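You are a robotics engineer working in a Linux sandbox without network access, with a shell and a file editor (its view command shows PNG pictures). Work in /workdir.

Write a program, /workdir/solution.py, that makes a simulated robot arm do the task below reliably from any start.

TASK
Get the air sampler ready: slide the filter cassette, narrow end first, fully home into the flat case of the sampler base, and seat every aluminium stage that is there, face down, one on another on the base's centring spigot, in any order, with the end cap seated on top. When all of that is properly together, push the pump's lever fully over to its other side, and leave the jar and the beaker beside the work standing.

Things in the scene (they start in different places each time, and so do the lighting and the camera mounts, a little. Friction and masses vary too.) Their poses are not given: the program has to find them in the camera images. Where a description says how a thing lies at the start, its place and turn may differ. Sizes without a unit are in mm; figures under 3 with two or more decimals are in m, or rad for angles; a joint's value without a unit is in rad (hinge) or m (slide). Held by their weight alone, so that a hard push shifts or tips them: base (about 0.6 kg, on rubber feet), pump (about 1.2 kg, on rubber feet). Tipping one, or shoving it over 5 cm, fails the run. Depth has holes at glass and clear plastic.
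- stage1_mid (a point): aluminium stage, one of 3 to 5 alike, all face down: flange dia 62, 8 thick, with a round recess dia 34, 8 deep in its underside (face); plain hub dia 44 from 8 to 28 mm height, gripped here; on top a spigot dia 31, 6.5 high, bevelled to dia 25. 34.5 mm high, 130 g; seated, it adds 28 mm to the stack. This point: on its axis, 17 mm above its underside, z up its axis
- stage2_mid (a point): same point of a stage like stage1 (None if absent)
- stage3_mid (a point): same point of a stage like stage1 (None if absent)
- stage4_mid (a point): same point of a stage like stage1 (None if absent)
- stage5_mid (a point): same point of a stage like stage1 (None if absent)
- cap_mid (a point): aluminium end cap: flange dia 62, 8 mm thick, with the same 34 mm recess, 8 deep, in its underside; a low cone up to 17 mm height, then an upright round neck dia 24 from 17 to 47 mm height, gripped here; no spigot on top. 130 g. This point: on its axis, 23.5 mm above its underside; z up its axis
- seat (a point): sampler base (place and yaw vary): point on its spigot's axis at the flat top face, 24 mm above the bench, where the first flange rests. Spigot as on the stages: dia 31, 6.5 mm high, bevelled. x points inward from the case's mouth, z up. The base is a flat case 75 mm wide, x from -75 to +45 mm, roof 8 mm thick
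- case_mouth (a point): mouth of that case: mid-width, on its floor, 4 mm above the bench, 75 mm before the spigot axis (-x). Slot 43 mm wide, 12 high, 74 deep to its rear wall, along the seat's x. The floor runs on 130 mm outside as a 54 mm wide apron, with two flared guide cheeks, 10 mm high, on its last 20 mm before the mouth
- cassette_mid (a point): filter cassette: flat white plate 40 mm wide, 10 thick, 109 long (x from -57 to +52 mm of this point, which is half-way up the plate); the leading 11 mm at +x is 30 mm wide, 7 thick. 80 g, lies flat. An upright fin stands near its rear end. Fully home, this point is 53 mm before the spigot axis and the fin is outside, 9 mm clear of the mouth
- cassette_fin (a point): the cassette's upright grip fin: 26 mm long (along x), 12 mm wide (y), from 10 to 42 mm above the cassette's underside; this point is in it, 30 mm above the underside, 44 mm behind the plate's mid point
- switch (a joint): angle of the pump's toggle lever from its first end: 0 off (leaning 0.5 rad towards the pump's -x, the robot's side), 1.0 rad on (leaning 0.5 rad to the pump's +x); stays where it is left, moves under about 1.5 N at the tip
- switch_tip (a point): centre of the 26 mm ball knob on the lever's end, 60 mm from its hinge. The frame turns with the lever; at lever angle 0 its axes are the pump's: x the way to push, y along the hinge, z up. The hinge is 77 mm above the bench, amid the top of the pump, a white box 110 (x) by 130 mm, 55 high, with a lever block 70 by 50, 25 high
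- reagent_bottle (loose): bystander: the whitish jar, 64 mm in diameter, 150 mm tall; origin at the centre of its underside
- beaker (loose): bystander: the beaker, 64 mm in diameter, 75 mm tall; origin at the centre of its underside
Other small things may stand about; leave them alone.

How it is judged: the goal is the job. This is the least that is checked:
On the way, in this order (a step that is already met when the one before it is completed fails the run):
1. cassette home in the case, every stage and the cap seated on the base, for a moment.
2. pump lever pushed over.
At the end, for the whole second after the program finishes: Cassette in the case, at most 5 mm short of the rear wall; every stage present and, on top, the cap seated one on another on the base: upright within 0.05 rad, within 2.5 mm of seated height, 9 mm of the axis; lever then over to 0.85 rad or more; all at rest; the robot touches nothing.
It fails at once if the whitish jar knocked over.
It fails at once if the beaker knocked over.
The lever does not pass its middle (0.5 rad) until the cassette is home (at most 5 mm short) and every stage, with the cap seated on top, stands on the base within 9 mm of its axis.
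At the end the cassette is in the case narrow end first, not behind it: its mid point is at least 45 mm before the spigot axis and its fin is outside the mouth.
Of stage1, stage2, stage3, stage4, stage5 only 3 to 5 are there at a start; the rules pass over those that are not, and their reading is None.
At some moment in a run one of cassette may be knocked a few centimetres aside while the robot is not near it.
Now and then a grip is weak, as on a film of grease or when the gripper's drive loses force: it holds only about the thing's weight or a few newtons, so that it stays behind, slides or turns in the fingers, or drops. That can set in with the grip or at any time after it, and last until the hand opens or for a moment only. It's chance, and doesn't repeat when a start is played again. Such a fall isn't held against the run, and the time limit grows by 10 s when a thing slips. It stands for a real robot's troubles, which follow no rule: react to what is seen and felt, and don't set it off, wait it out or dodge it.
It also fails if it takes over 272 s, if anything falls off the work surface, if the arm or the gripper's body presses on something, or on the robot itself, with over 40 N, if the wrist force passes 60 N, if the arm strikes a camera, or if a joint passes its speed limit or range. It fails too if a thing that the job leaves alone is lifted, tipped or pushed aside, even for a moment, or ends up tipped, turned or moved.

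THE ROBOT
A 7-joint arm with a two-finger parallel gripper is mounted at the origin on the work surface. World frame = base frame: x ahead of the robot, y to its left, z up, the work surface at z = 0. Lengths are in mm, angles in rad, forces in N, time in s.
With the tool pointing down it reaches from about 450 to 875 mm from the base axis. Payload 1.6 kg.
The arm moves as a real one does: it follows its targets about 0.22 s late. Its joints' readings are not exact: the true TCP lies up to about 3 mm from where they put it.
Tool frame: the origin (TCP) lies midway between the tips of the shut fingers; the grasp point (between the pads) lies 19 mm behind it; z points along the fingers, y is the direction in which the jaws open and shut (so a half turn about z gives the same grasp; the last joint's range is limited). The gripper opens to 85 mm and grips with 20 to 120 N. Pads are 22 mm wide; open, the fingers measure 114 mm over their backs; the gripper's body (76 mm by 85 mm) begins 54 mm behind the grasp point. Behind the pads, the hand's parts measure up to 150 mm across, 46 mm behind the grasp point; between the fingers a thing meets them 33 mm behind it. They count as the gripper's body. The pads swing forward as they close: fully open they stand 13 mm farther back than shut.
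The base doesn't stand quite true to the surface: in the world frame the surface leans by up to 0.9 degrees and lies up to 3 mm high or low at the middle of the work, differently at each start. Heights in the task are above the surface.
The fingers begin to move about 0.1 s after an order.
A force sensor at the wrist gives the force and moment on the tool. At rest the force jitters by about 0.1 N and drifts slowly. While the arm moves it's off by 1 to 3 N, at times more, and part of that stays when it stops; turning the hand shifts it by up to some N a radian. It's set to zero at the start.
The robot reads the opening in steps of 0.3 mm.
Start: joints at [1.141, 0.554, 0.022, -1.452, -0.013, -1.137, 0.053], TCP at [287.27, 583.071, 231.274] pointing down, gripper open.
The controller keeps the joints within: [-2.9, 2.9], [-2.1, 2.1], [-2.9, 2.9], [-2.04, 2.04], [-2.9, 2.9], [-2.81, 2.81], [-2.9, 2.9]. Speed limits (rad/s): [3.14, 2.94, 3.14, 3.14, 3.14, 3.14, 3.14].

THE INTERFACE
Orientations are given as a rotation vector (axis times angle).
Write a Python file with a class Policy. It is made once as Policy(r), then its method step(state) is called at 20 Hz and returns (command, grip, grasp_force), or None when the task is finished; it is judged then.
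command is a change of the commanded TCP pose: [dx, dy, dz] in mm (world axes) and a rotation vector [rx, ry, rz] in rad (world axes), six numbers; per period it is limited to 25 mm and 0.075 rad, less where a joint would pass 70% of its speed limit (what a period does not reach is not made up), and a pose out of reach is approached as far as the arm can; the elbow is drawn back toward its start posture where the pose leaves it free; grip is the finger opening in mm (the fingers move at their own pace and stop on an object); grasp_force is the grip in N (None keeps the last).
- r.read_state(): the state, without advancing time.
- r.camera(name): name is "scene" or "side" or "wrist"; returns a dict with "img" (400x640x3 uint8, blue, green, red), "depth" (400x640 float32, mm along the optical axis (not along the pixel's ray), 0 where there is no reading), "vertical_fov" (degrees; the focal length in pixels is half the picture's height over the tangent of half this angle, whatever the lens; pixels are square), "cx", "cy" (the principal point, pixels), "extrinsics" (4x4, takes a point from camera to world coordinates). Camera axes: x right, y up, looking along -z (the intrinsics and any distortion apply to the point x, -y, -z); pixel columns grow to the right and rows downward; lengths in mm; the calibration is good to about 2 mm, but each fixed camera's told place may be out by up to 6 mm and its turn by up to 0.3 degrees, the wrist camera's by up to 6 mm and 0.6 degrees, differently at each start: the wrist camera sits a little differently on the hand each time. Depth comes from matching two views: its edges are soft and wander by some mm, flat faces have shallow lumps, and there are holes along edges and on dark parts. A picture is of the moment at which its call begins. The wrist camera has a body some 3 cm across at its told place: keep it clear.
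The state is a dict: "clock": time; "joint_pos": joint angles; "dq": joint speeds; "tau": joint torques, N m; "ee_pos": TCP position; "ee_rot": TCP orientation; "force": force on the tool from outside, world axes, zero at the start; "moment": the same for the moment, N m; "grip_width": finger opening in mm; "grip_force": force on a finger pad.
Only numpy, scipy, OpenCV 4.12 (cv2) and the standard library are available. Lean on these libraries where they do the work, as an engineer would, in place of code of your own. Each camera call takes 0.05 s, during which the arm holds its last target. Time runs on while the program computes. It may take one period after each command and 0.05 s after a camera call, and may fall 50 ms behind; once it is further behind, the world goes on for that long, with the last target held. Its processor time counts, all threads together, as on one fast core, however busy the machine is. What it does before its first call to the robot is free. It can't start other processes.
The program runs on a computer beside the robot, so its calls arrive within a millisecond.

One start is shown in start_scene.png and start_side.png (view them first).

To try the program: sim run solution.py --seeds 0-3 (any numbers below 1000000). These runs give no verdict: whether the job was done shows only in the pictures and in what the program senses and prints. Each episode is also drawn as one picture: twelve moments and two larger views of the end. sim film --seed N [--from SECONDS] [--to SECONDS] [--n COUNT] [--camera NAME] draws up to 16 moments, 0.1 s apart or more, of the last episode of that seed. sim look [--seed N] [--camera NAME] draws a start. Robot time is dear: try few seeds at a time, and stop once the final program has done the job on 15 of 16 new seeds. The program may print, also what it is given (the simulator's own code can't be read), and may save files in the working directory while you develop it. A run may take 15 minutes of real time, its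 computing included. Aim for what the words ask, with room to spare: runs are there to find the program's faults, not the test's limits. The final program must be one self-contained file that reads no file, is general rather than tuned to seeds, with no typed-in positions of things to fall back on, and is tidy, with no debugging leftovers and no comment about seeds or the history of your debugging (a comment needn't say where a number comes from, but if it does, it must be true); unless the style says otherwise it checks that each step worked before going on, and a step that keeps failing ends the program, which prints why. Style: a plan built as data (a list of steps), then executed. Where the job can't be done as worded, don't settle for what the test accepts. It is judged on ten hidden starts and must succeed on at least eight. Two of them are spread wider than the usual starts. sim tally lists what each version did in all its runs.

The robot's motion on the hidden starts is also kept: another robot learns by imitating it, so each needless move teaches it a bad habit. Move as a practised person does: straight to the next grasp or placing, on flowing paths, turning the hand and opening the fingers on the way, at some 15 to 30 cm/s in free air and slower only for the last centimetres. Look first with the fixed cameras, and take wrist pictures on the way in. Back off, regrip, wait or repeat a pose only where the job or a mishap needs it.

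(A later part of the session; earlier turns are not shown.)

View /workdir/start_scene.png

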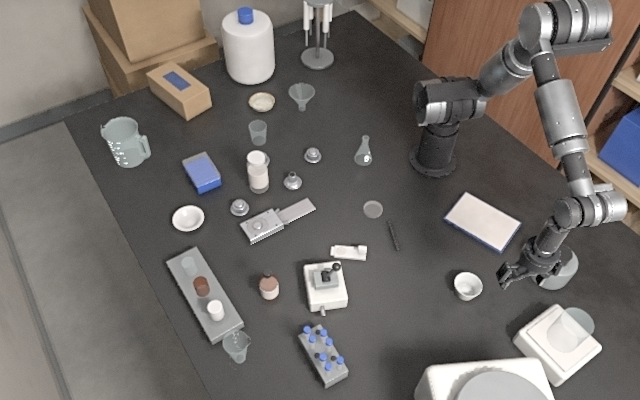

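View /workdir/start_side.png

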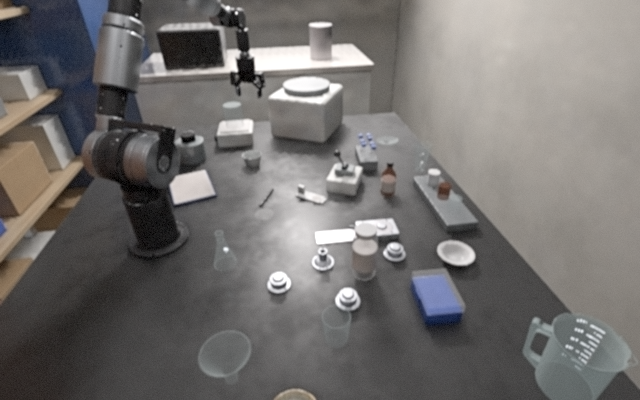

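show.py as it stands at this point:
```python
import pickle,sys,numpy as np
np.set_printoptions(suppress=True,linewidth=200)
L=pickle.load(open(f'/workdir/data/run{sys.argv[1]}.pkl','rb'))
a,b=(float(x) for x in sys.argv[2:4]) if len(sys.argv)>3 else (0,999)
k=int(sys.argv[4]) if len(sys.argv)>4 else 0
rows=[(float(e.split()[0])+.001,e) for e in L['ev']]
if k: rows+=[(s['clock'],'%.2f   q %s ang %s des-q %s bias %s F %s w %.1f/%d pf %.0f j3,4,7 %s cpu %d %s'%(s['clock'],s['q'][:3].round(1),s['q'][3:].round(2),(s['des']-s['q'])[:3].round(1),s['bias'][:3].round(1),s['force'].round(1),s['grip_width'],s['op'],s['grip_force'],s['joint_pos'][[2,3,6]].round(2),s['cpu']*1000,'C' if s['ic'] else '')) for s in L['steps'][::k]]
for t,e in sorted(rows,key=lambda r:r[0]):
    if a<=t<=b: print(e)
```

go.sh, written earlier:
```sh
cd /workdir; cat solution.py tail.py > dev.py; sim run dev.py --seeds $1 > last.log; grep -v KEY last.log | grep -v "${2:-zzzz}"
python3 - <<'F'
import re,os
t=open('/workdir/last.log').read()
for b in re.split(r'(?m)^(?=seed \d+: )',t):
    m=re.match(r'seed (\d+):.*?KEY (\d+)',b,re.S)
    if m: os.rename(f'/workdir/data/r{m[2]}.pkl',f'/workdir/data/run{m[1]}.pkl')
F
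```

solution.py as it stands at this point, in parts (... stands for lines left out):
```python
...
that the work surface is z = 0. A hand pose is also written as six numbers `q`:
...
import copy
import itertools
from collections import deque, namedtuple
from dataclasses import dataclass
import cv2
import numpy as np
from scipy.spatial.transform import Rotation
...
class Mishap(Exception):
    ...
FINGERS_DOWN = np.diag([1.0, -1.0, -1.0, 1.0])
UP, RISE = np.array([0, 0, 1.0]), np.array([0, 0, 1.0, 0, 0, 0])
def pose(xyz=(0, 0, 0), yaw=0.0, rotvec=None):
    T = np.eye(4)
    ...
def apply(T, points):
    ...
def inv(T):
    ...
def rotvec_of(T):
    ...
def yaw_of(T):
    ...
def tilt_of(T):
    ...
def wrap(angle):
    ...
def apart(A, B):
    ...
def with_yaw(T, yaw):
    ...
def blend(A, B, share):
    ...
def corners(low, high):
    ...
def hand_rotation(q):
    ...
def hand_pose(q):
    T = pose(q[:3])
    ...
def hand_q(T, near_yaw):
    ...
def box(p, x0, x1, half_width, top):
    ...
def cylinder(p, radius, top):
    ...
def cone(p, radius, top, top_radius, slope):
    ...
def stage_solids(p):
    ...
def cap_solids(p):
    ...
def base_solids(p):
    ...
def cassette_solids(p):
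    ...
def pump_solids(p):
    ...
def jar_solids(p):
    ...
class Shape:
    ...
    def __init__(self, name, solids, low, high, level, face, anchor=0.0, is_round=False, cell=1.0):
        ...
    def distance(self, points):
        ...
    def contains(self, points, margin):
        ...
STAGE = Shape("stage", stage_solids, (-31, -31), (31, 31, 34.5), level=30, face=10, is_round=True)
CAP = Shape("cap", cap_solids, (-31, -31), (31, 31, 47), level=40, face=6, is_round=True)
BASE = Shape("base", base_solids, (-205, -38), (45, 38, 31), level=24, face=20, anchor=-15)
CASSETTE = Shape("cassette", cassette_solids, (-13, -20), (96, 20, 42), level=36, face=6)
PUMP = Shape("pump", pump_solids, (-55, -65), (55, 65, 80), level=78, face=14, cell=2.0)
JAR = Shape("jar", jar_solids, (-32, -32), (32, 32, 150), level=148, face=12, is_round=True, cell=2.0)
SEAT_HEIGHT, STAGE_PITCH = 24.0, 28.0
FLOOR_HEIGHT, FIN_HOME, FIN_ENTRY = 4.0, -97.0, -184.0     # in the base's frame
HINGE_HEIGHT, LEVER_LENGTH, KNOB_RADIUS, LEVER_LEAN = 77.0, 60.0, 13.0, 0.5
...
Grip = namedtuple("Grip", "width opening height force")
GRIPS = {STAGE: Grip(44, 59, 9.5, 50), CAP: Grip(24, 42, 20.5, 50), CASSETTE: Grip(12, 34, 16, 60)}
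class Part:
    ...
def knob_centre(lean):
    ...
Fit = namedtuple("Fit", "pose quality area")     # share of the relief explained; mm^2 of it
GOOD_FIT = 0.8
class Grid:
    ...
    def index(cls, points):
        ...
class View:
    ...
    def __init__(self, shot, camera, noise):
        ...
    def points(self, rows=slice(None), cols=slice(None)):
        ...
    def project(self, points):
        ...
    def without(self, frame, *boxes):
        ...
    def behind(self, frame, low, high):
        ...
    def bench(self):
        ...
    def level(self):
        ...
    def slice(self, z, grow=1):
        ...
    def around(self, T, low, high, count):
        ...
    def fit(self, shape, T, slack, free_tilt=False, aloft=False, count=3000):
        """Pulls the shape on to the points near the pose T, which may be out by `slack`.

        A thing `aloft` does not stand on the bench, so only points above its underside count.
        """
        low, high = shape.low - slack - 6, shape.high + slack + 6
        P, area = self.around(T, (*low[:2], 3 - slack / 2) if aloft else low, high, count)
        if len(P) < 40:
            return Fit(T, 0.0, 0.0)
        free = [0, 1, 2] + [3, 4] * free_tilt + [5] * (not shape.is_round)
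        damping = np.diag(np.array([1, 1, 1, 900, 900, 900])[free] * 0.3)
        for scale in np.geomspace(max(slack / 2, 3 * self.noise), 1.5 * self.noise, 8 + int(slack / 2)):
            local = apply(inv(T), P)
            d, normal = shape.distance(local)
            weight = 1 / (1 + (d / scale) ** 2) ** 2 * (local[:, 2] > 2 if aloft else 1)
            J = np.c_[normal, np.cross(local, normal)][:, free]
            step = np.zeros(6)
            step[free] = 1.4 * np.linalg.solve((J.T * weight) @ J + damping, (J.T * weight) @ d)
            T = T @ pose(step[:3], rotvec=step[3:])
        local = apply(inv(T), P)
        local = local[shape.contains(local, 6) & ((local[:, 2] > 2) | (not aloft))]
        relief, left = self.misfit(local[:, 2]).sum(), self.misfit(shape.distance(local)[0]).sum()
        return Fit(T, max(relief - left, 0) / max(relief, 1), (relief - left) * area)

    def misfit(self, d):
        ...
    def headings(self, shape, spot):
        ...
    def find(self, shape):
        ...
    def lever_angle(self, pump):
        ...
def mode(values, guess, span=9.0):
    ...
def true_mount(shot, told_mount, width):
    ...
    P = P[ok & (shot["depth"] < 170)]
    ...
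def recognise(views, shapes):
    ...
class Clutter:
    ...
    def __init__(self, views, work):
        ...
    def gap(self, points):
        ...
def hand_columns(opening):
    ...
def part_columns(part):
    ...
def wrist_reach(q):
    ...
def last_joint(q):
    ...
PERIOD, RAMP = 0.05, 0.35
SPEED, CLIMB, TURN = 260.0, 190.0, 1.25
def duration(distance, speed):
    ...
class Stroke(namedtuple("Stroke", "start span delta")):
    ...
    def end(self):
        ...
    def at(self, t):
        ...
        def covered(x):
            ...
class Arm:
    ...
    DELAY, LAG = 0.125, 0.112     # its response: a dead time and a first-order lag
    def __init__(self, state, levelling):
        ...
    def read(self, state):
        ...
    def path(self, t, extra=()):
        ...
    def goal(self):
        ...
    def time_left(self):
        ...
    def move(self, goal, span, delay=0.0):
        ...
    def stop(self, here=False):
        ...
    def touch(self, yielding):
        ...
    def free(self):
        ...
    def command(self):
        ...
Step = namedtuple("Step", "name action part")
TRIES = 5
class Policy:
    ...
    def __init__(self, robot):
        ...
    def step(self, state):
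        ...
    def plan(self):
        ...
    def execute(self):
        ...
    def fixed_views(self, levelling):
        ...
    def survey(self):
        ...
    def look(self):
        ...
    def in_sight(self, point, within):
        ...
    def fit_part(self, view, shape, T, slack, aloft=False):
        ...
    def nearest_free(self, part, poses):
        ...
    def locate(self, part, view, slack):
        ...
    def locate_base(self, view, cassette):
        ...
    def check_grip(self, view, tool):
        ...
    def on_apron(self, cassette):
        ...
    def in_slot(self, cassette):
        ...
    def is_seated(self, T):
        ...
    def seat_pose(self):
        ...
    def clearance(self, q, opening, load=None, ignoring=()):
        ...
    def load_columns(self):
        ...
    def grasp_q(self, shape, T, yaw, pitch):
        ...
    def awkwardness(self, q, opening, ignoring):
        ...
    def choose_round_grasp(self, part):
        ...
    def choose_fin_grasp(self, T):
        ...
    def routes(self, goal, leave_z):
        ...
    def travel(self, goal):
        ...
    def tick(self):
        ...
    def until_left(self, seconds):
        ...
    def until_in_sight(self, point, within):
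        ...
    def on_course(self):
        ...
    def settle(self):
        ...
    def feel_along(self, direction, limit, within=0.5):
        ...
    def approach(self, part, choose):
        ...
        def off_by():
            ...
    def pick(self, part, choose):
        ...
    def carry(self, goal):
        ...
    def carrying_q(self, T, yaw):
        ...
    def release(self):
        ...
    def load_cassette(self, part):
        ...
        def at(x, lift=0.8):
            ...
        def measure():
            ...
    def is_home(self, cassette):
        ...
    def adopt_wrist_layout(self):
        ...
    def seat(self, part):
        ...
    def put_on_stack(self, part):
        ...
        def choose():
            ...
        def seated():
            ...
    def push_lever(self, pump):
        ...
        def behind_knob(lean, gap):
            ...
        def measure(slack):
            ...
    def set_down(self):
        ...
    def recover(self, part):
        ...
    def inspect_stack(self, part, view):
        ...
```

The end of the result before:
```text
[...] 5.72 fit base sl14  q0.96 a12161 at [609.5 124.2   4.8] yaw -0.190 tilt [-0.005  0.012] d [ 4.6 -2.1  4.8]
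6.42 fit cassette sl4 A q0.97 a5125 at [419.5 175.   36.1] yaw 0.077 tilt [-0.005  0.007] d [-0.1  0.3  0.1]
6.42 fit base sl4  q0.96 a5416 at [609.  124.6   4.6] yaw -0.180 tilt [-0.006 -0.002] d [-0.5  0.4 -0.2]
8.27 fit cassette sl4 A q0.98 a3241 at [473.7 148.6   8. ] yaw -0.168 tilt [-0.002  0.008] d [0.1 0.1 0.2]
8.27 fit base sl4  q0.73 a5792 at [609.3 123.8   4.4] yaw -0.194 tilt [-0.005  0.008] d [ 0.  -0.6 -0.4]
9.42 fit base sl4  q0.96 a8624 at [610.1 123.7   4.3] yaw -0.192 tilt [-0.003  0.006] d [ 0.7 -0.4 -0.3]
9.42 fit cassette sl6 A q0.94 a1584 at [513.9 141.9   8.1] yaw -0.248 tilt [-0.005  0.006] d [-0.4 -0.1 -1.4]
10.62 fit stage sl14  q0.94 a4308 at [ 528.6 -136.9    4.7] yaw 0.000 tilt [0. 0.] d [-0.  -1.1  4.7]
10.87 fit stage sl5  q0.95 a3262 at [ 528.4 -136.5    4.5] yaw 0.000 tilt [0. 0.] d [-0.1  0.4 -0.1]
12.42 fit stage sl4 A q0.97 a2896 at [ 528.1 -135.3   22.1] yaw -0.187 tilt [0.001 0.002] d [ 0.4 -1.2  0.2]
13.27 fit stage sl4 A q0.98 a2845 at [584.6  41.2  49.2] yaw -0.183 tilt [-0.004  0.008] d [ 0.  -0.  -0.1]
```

```bash
cd /workdir; wc -l solution.py; sed -i 's/free = \[0, 1, 2\] + \[3, 4\] \* free_tilt + \[5\] \* (not shape.is_round)/free = np.flatnonzero([True, True, True, free_tilt, free_tilt, not shape.is_round])/' solution.py; bash go.sh 0; python3 show.py 0 6.3 17.5 2 | cut -c1-150;  python3 show.py 0 17.5 99
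```

```text
1166 solution.py
seed 0: stopped at 42.78 s: the force at the wrist passed 60 N (42.78 s, 0.58 s of it while the program computed)
  peaks (forces smoothed over 0.04 s; joint_speed as a share of its limit): {'wrist_N': 61.81, 'joint_speed': 0.64}
  printed:
    9.4 s: slide the cassette home: done
    14.7 s: seat stage 1 of 5: done
    20.4 s: seat stage 2 of 5: done
    26.6 s: seat stage 3 of 5: done
    33.2 s: seat stage 4 of 5: done
    40.0 s: seat stage 5 of 5: done
    42.7 s: seat the cap: the hand has run into something
seed 0 drawn, picture: /workdir/pics/film_30_0.png
1 run
6.37   q [417.3 178.6  52.7] ang [ 0.14  0.   -0.  ] des-q [  9.6 -15.8   1.6] bias [-3.8 15.9 11.7] F [ 5.1 -5.2 -1.1] w 10.9/0 pf 58 j3,4,7 [-0.96 -
6.42 fit cassette sl4 A q0.97 a5125 at [419.5 175.   36.1] yaw 0.077 tilt [-0.005  0.007] d [-0.1  0.3  0.1]
6.42 fit base sl4  q0.96 a5416 at [609.  124.6   4.6] yaw -0.180 tilt [-0.006 -0.002] d [-0.5  0.4 -0.2]
6.52   q [423.2 169.1  53.6] ang [-0.03  0.   -0.01] des-q [ 5.1 -9.   0.2] bias [-3.7 15.9 11.6] F [ 4.9 -7.1 -1.5] w 10.9/0 pf 58 j3,4,7 [-0.99 -1.9
6.62   q [425.7 164.7  53.8] ang [-0.1   0.   -0.01] des-q [ 2.5 -5.6 -5.3] bias [-3.7 15.9 11.6] F [ 6.3 -6.3 -0.9] w 10.9/0 pf 58 j3,4,7 [-1.   -1.8
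6.72   q [427.5 161.8  53.3] ang [-0.15  0.   -0.01] des-q [  0.8  -2.9 -13.3] bias [-3.7 15.9 11.5] F [ 7.  -7.4  0. ] w 10.9/0 pf 58 j3,4,7 [-1.01 -
6.82   q [429.2 160.3  50.5] ang [-0.18  0.   -0.  ] des-q [ -0.9  -1.4 -18.4] bias [-3.3 15.9 11.6] F [ 6.8 -7.2 -0.5] w 10.9/0 pf 58 j3,4,7 [-1.01 -
6.92   q [429.6 159.   44.1] ang [-0.19  0.   -0.  ] des-q [ -1.3  -0.2 -17. ] bias [-2.9 15.8 11.7] F [ 5.7 -7.1  0.1] w 10.9/0 pf 58 j3,4,7 [-1.   -
7.02   q [428.9 158.3  36.2] ang [-0.19  0.   -0.  ] des-q [ -0.5   0.6 -10.8] bias [-2.8 15.6 11.6] F [ 6.3 -7.3 -0.7] w 10.9/0 pf 58 j3,4,7 [-0.99 -
7.12   q [428.3 157.8  30. ] ang [-0.19  0.   -0.  ] des-q [ 0.1  1.1 -4.6] bias [-2.9 15.3 11.3] F [ 6.2 -6.8 -0.7] w 10.9/0 pf 58 j3,4,7 [-0.98 -1.9
7.22   q [428.1 157.6  26.7] ang [-0.19  0.   -0.01] des-q [ 0.6  1.2 -1.3] bias [-2.9 15.3 11.3] F [ 6.3 -6.9 -1.1] w 10.9/0 pf 58 j3,4,7 [-0.97 -1.9
7.32   q [428.3 157.7  25.5] ang [-0.19  0.   -0.  ] des-q [ 3.   0.6 -0.1] bias [-2.9 15.3 11.3] F [ 6.6 -7.  -0.9] w 10.9/0 pf 58 j3,4,7 [-0.97 -1.9
7.42   q [428.4 157.7  25.1] ang [-0.19  0.   -0.  ] des-q [ 8.  -0.4  0.3] bias [-2.9 15.3 11.3] F [ 6.3 -6.9 -0.8] w 10.9/0 pf 58 j3,4,7 [-0.97 -1.9
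7.52   q [430.1 157.2  24.8] ang [-0.19  0.   -0.  ] des-q [12.6 -1.1  0.6] bias [-2.9 15.3 11.3] F [ 6.  -7.1  0.3] w 10.9/0 pf 59 j3,4,7 [-0.97 -1.9
7.62   q [434.6 156.9  24.8] ang [-0.19  0.   -0.  ] des-q [14.6 -2.   0.7] bias [-2.9 15.3 11.3] F [ 6.  -6.9  0.3] w 10.9/0 pf 59 j3,4,7 [-0.97 -1.8
7.72   q [439.9 155.8  24.7] ang [-0.19  0.   -0.  ] des-q [15.7 -2.1  0.8] bias [-2.9 15.3 11.3] F [ 5.9 -6.6  1.3] w 10.9/0 pf 59 j3,4,7 [-0.97 -1.8
7.82   q [445.8 154.5  24.7] ang [-0.19  0.   -0.  ] des-q [16.2 -2.   0.9] bias [-2.9 15.3 11.2] F [ 5.9 -6.3  2.3] w 10.9/0 pf 59 j3,4,7 [-0.96 -1.8
7.92   q [451.9 153.3  24.7] ang [-0.19  0.   -0.  ] des-q [16.5 -2.   0.9] bias [-2.9 15.3 11.2] F [ 5.4 -5.8  3.6] w 10.9/0 pf 59 j3,4,7 [-0.96 -1.8
8.02   q [458.  151.9  24.7] ang [-0.19  0.   -0.01] des-q [16.9 -1.9  1. ] bias [-2.9 15.3 11. ] F [ 3.7 -7.1 10.5] w 10.9/0 pf 60 j3,4,7 [-0.95 -1.8
8.12   q [464.1 150.7  24.7] ang [-0.19  0.   -0.01] des-q [17.2 -1.9  1. ] bias [-2.9 15.3 10.7] F [ 3.8 -6.3 10.5] w 10.9/0 pf 60 j3,4,7 [-0.94 -1.8
8.22   q [470.3 149.6  24.7] ang [-0.19  0.   -0.01] des-q [17.4 -1.9  1. ] bias [-2.9 15.3 10.5] F [ 4.  -6.3  8.8] w 10.9/0 pf 60 j3,4,7 [-0.93 -1.8
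8.27 fit cassette sl4 A q0.98 a3241 at [473.7 148.6   8. ] yaw -0.168 tilt [-0.002  0.008] d [0.1 0.1 0.2]
8.27 fit base sl4  q0.73 a5792 at [609.3 123.8   4.4] yaw -0.194 tilt [-0.005  0.008] d [ 0.  -0.6 -0.4]
8.37   q [479.8 147.8  24.8] ang [-0.19  0.   -0.01] des-q [15.1 -1.5  1. ] bias [-2.9 15.3 10.4] F [ 5.  -7.8  4.9] w 10.9/0 pf 59 j3,4,7 [-0.91 -1.7
8.47   q [484.8 146.8  24.8] ang [-0.19  0.   -0.01] des-q [18.1 -2.   1. ] bias [-2.9 15.3 10.3] F [ 4.7 -6.9  4.1] w 10.9/0 pf 59 j3,4,7 [-0.9  -1.7
8.57   q [490.8 145.7  25. ] ang [-0.19  0.   -0.01] des-q [18.7 -2.2  0.9] bias [-2.9 15.3 10.3] F [ 6.  -7.3  2.1] w 10.9/0 pf 59 j3,4,7 [-0.88 -1.7
8.67   q [497.8 144.6  25.1] ang [-0.19  0.   -0.01] des-q [15.2 -1.8  0.8] bias [-2.9 15.3 10.3] F [ 6.1 -7.8  0.7] w 10.9/0 pf 59 j3,4,7 [-0.86 -1.7
8.77   q [504.3 143.4  25.2] ang [-0.19  0.   -0.01] des-q [ 9.8 -0.7  0.7] bias [-2.9 15.3 10.3] F [ 7.3 -7.1  0.1] w 10.9/0 pf 59 j3,4,7 [-0.84 -1.7
8.87   q [509.  142.4  25.4] ang [-0.19  0.   -0.  ] des-q [5.1 0.3 0.5] bias [-2.9 15.3 10.3] F [ 6.2 -7.1 -1.1] w 10.9/0 pf 58 j3,4,7 [-0.82 -1.74 -
8.97   q [511.5 141.9  25.5] ang [-0.19  0.   -0.  ] des-q [2.6 0.8 0.4] bias [-2.9 15.3 10.3] F [ 6.2 -7.7 -0.5] w 10.9/0 pf 58 j3,4,7 [-0.79 -1.74 -
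9.07   q [513.2 142.1  25.9] ang [-0.19  0.   -0.  ] des-q [0.9 0.6 0. ] bias [-2.9 15.3 10.3] F [ 6.1 -7.5 -0.9] w 10.9/0 pf 58 j3,4,7 [-0.77 -1.74 -
9.17   q [514.3 142.4  26.3] ang [-0.19  0.   -0.  ] des-q [-0.2  0.3 -0.3] bias [-2.9 15.3 10.3] F [ 6.5 -7.1 -0.8] w 10.9/34 pf 58 j3,4,7 [-0.75 -1.
9.27   q [514.1 142.1  26.2] ang [-0.19  0.   -0.  ] des-q [ 0.   0.6 -0.3] bias [-2.9 15.3 10.3] F [ 6.6 -7.2  0. ] w 17.0/34 pf 0 j3,4,7 [-0.73 -1.7
9.37   q [514.  141.9  26.2] ang [-0.19  0.   -0.  ] des-q [0.  0.8 1.3] bias [-2.9 15.  10.4] F [ 6.5 -7.2  0. ] w 31.6/34 pf 0 j3,4,7 [-0.71 -1.75 -
9.42 fit base sl4  q0.96 a8624 at [610.1 123.7   4.3] yaw -0.192 tilt [-0.003  0.006] d [ 0.7 -0.4 -0.3]
9.42 fit cassette sl6 A q0.94 a1584 at [513.9 141.9   8.1] yaw -0.248 tilt [-0.005  0.006] d [-0.4 -0.1 -1.4]
9.52   q [513.9 142.   26.4] ang [-0.19  0.   -0.  ] des-q [ 0.2  0.7 14.3] bias [-2.9 14.8 10.4] F [ 6.3 -7.2 -0.3] w 33.9/59 pf 0 j3,4,7 [-0.68 -1.7
9.62   q [513.6 142.   28.2] ang [-0.19  0.   -0.  ] des-q [ 0.5  0.6 39.5] bias [-3.1 14.7 10.2] F [ 7.1 -7.2 -0.3] w 40.0/59 pf 0 j3,4,7 [-0.67 -1.7
9.72   q [513.1 141.2  36.9] ang [-0.19  0.   -0.01] des-q [ 1.3 -3.9 40.9] bias [-3.3 14.3 10.1] F [ 5.7 -7.7 -1.4] w 54.6/59 pf 0 j3,4,7 [-0.66 -1.7
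9.82   q [513.1 141.   53.3] ang [-0.19  0.   -0.  ] des-q [  2.1 -19.5  25.1] bias [-3.6 13.9  9.4] F [ 6.8 -6.8 -0.6] w 58.9/59 pf 0 j3,4,7 [-0.66 -
9.92   q [514.8 137.9  68.1] ang [-0.18 -0.   -0.  ] des-q [  1.7 -40.7  10.3] bias [-3.4 13.9  9.3] F [ 5.9 -5.8 -0.3] w 58.9/59 pf 0 j3,4,7 [-0.66 -
10.02   q [516.3 127.9  75.6] ang [-0.18 -0.   -0.  ] des-q [  1.5 -56.6   2.9] bias [-2.8 14.2  9.8] F [ 6.2 -5.1 -0.7] w 58.9/59 pf 0 j3,4,7 [-0.65 
10.12   q [516.6 109.4  77.8] ang [-0.18  0.   -0.  ] des-q [  2.6 -64.1   0.6] bias [-2.8 14.6 10.1] F [ 7.5 -6.7 -1. ] w 58.9/59 pf 0 j3,4,7 [-0.64 
10.22   q [517.6  86.1  78.5] ang [-0.18  0.   -0.  ] des-q [  2.9 -66.7  -0.1] bias [-2.7 14.8 10.3] F [ 5.  -5.9  0.1] w 58.9/59 pf 0 j3,4,7 [-0.62 
10.32   q [518.8  60.9  78.7] ang [-0.19  0.   -0.  ] des-q [  3.  -67.5  -0.3] bias [-2.6 14.9 10.4] F [ 6.4 -7.9 -0.1] w 58.9/59 pf 0 j3,4,7 [-0.6  
10.42   q [520.1  35.1  78.7] ang [-0.19  0.   -0.  ] des-q [  3.1 -67.7  -0.3] bias [-2.5 14.9 10.4] F [ 6.4 -6.4  0.7] w 58.9/59 pf 0 j3,4,7 [-0.59 
10.52   q [521.4   9.2  78.7] ang [-0.19  0.   -0.  ] des-q [  3.2 -67.7  -0.3] bias [-2.4 14.9 10.5] F [ 6.7 -7.8  0.3] w 58.9/59 pf 0 j3,4,7 [-0.57 
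10.62   q [522.2 -16.8  78.4] ang [-0.19  0.   -0.  ] des-q [  3.8 -67.7  -1.2] bias [-2.5 14.9 10.5] F [ 7.5 -8.4 -0.1] w 58.9/59 pf 0 j3,4,7 [-0.56 
10.62 fit stage sl14  q0.94 a4308 at [ 528.6 -136.9    4.7] yaw 0.000 tilt [0. 0.] d [-0.  -1.1  4.7]
10.77   q [522.8 -53.2  77.9] ang [-0.19  0.   -0.  ] des-q [  4.7 -62.7  -9.1] bias [-3.  15.4 10.4] F [ 5.3 -8.3  0.8] w 58.9/59 pf 0 j3,4,7 [-0.54 
10.87   q [524.4 -74.2  77.1] ang [-0.19  0.   -0.  ] des-q [  4.  -59.6 -20. ] bias [-3.3 16.  10.4] F [ 5.2 -7.6  0.1] w 58.9/59 pf 0 j3,4,7 [-0.52 
10.87 fit stage sl5  q0.95 a3262 at [ 528.4 -136.5    4.5] yaw 0.000 tilt [0. 0.] d [-0.1  0.4 -0.1]
11.02   q [ 526.9 -109.3   69.8] ang [-0.19 -0.    0.  ] des-q [  1.5 -27.3 -19.6] bias [-3.3 16.4 11.2] F [ 7.1 -8.3  0.7] w 58.9/59 pf 0 j3,4,7 [-0.
11.12   q [ 527.1 -125.    62.5] ang [-0.19 -0.   -0.  ] des-q [  1.3 -11.5 -22.3] bias [-3.5 16.4 11.7] F [ 5.8 -8.7 -0.2] w 58.9/59 pf 0 j3,4,7 [-0.
11.22   q [ 527.6 -133.5   54.6] ang [-0.19 -0.   -0.  ] des-q [  0.8  -3.1 -24.3] bias [-3.7 15.8 11.8] F [ 5.5 -6.9 -1. ] w 58.9/59 pf 0 j3,4,7 [-0.
11.32   q [ 529.5 -136.5   45.7] ang [-0.18 -0.   -0.  ] des-q [ -1.1  -0.  -24.5] bias [-3.3 15.3 11.7] F [ 6.  -8.   0.4] w 58.9/59 pf 0 j3,4,7 [-0.
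11.42   q [ 529.5 -136.8   35.5] ang [-0.18 -0.    0.  ] des-q [ -1.1   0.3 -19.8] bias [-2.9 15.1 11.6] F [ 6.4 -8.2 -1.2] w 58.9/59 pf 0 j3,4,7 [-0.
11.52   q [ 528.9 -136.8   26. ] ang [-0.18  0.    0.  ] des-q [ -0.5   0.3 -11.9] bias [-2.9 15.1 11.3] F [ 6.3 -7.3 -0.9] w 58.9/59 pf 0 j3,4,7 [-0.
11.62   q [ 528.4 -136.8   19.1] ang [-0.18  0.   -0.  ] des-q [ 0.   0.3 -5.1] bias [-2.9 15.  11. ] F [ 6.1 -7.5 -0.2] w 58.9/59 pf 0 j3,4,7 [-0.39 
11.72   q [ 528.2 -136.9   15.6] ang [-0.18  0.   -0.  ] des-q [ 0.3  0.4 -1.6] bias [-3.  14.9 10.8] F [ 6.4 -7.4 -0. ] w 58.9/0 pf 0 j3,4,7 [-0.37 -
11.82   q [ 528.1 -137.1   13.9] ang [-0.18  0.   -0.  ] des-q [0.4 0.6 0.1] bias [-3.1 14.8 10.5] F [ 6.4 -7.4 -0.2] w 53.1/0 pf 0 j3,4,7 [-0.37 -1.7
11.92   q [ 528.3 -137.3   13.8] ang [-0.18  0.   -0.  ] des-q [0.1 0.7 0.3] bias [-3.2 14.6 10.3] F [ 6.1 -5.5  7.3] w 42.3/0 pf 50 j3,4,7 [-0.36 -1.
12.02   q [ 528.5 -137.1   13.8] ang [-0.18 -0.   -0.  ] des-q [-0.1  0.6  1.7] bias [-3.1 14.5 10.3] F [ 6.7 -7.6  1.5] w 42.3/0 pf 51 j3,4,7 [-0.35 
12.12   q [ 528.3 -136.8   13.9] ang [-0.18 -0.    0.  ] des-q [ 0.1  0.3 10. ] bias [-3.1 14.5 10.3] F [ 6.8 -7.2 -1.3] w 42.3/0 pf 51 j3,4,7 [-0.34 
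12.22   q [ 528.3 -136.7   15.2] ang [-0.18 -0.    0.  ] des-q [ 0.7  1.7 23.2] bias [-3.2 14.5 10.2] F [ 6.6 -7.3 -1.6] w 42.3/0 pf 51 j3,4,7 [-0.34 
12.32   q [ 527.9 -136.6   20.8] ang [-0.19  0.    0.  ] des-q [ 4.1 11.4 30.7] bias [-3.3 14.4 10.1] F [ 6.8 -6.8 -2.1] w 42.3/0 pf 51 j3,4,7 [-0.34 
12.42   q [ 527.7 -134.9   31.2] ang [-0.19  0.    0.  ] des-q [10.5 29.6 26.1] bias [-3.7 14.5  9.9] F [ 5.1 -6.3 -1.7] w 42.3/0 pf 51 j3,4,7 [-0.34 
12.42 fit stage sl4 A q0.97 a2896 at [ 528.1 -135.3   22.1] yaw -0.187 tilt [0.001 0.002] d [ 0.4 -1.2  0.2]
12.57   q [ 533.3 -124.5   48.6] ang [-0.19 -0.    0.  ] des-q [14.6 50.1  9.1] bias [-3.5 13.8 10.1] F [ 6.3 -5.8 -0.8] w 42.3/0 pf 51 j3,4,7 [-0.35 
12.67   q [ 537.8 -111.    54.6] ang [-0.19 -0.   -0.  ] des-q [19.7 67.7  3.1] bias [-3.3 13.1 10.3] F [ 5.1 -8.7 -1.2] w 42.3/0 pf 51 j3,4,7 [-0.35 
12.77   q [544.7 -89.4  57.4] ang [-0.19 -0.   -0.  ] des-q [20.5 71.   0.2] bias [-3.1 12.7 10.7] F [ 5.2 -8.2 -1. ] w 42.3/0 pf 51 j3,4,7 [-0.35 -1.
12.87   q [553.5 -62.2  59.1] ang [-0.19 -0.   -0.  ] des-q [19.5 68.8 -1.5] bias [-2.8 12.3 11.2] F [ 5.9 -7.1 -1.2] w 42.3/0 pf 51 j3,4,7 [-0.34 -1.
12.97   q [561.7 -34.8  59.4] ang [-0.18 -0.   -0.  ] des-q [19.  66.3 -1.8] bias [-2.4 12.3 11.7] F [ 7.5 -7.3  0.2] w 42.3/0 pf 51 j3,4,7 [-0.33 -1.
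13.07   q [569.2  -8.7  59.1] ang [-0.18 -0.   -0.  ] des-q [19.2 65.2 -1.6] bias [-2.2 12.5 12. ] F [ 7.2 -6.3 -1.3] w 42.3/0 pf 51 j3,4,7 [-0.33 -1.
13.17   q [576.7  16.6  58.7] ang [-0.18 -0.   -0.  ] des-q [19.5 64.9 -1.2] bias [-2.1 12.6 12.2] F [ 6.3 -7.3 -0.4] w 42.3/0 pf 51 j3,4,7 [-0.32 -1.
13.27   q [584.2  41.6  58.4] ang [-0.18 -0.   -0.  ] des-q [19.2 63.1 -0.9] bias [-2.  12.7 12.4] F [ 5.3 -5.7 -1.5] w 42.3/0 pf 51 j3,4,7 [-0.31 -1.
13.27 fit stage sl4 A q0.98 a2845 at [584.6  41.2  49.2] yaw -0.183 tilt [-0.004  0.008] d [ 0.  -0.  -0.1]
13.42   q [594.5  76.6  57.8] ang [-0.18 -0.   -0.  ] des-q [14.1 44.9 -0.3] bias [-2.2 12.3 12.4] F [ 7.3 -5.8 -1. ] w 42.3/0 pf 51 j3,4,7 [-0.29 -1.
13.52   q [599.8  94.8  57.7] ang [-0.18 -0.   -0.  ] des-q [ 9.6 29.6 -1.3] bias [-2.5 11.9 12.4] F [ 5.6 -5.6 -1.2] w 42.3/0 pf 51 j3,4,7 [-0.29 -1.
13.62   q [604.6 110.9  57.4] ang [-0.18 -0.   -0.  ] des-q [ 4.8 13.5 -5. ] bias [-2.6 12.  12.4] F [ 6.2 -5.7 -2.2] w 42.3/0 pf 51 j3,4,7 [-0.28 -1.
13.72   q [607.2 120.4  55.9] ang [-0.18 -0.   -0.  ] des-q [ 2.2  4.  -9.2] bias [-2.7 12.5 12.2] F [ 6.3 -5.9 -1.3] w 42.3/0 pf 51 j3,4,7 [-0.27 -1.
13.82   q [607.5 124.5  52.7] ang [-0.18  0.   -0.  ] des-q [  1.9  -0.1 -10.1] bias [-3.  13.1 11.9] F [ 6.  -7.4 -1.2] w 42.3/0 pf 51 j3,4,7 [-0.25 
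13.92   q [608.8 126.4  48.5] ang [-0.18  0.   -0.  ] des-q [ 0.6 -2.  -7.5] bias [-3.1 13.8 11.7] F [ 5.9 -7.3 -1.3] w 42.3/0 pf 51 j3,4,7 [-0.24 -1.
14.02   q [609.5 126.   44.4] ang [-0.18  0.   -0.  ] des-q [-0.1 -1.7 -4.5] bias [-2.9 14.3 11.5] F [ 6.1 -7.  -0.9] w 42.3/0 pf 51 j3,4,7 [-0.23 -1.
14.12   q [609.4 125.1  41.5] ang [-0.19  0.   -0.  ] des-q [ 0.  -0.7 -2.9] bias [-2.9 14.3 11.2] F [ 6.6 -7.2 -1.1] w 42.3/0 pf 51 j3,4,7 [-0.23 -1.
14.22   q [609.3 124.5  39.7] ang [-0.19  0.   -0.  ] des-q [ 0.1 -0.1 -1.9] bias [-2.9 14.3 11.1] F [ 6.7 -7.2 -1.2] w 42.3/0 pf 51 j3,4,7 [-0.22 -1.
14.32   q [609.1 124.2  38. ] ang [-0.19  0.   -0.  ] des-q [ 0.3  0.1 -0.5] bias [-2.9 14.3 11.1] F [ 6.3 -7.  -1. ] w 42.3/0 pf 51 j3,4,7 [-0.21 -1.
14.42   q [609.1 124.2  37.3] ang [-0.19  0.   -0.  ] des-q [0. 0. 0.] bias [-2.9 14.3 11.1] F [ 5.5 -6.8  4.8] w 42.3/59 pf 52 j3,4,7 [-0.2  -1.62  0
14.52   q [609.5 124.2  37.3] ang [-0.19 -0.   -0.  ] des-q [-0.3 -0.  -0. ] bias [-2.9 14.3 11.1] F [ 5.7 -7.1  4.1] w 42.3/59 pf 51 j3,4,7 [-0.2  -1
14.62   q [609.1 124.4  36.8] ang [-0.19  0.   -0.  ] des-q [-0.  -0.2  0.7] bias [-2.9 14.3 10.9] F [ 6.5 -7.2  0.1] w 55.4/59 pf 0 j3,4,7 [-0.19 -1.
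14.72   q [609.  124.3  36.5] ang [-0.19  0.   -0.  ] des-q [ 0.1 -0.2  2.4] bias [-3.  14.3 10.7] F [ 6.5 -7.3  0. ] w 58.9/59 pf 0 j3,4,7 [-0.18 -1.
```

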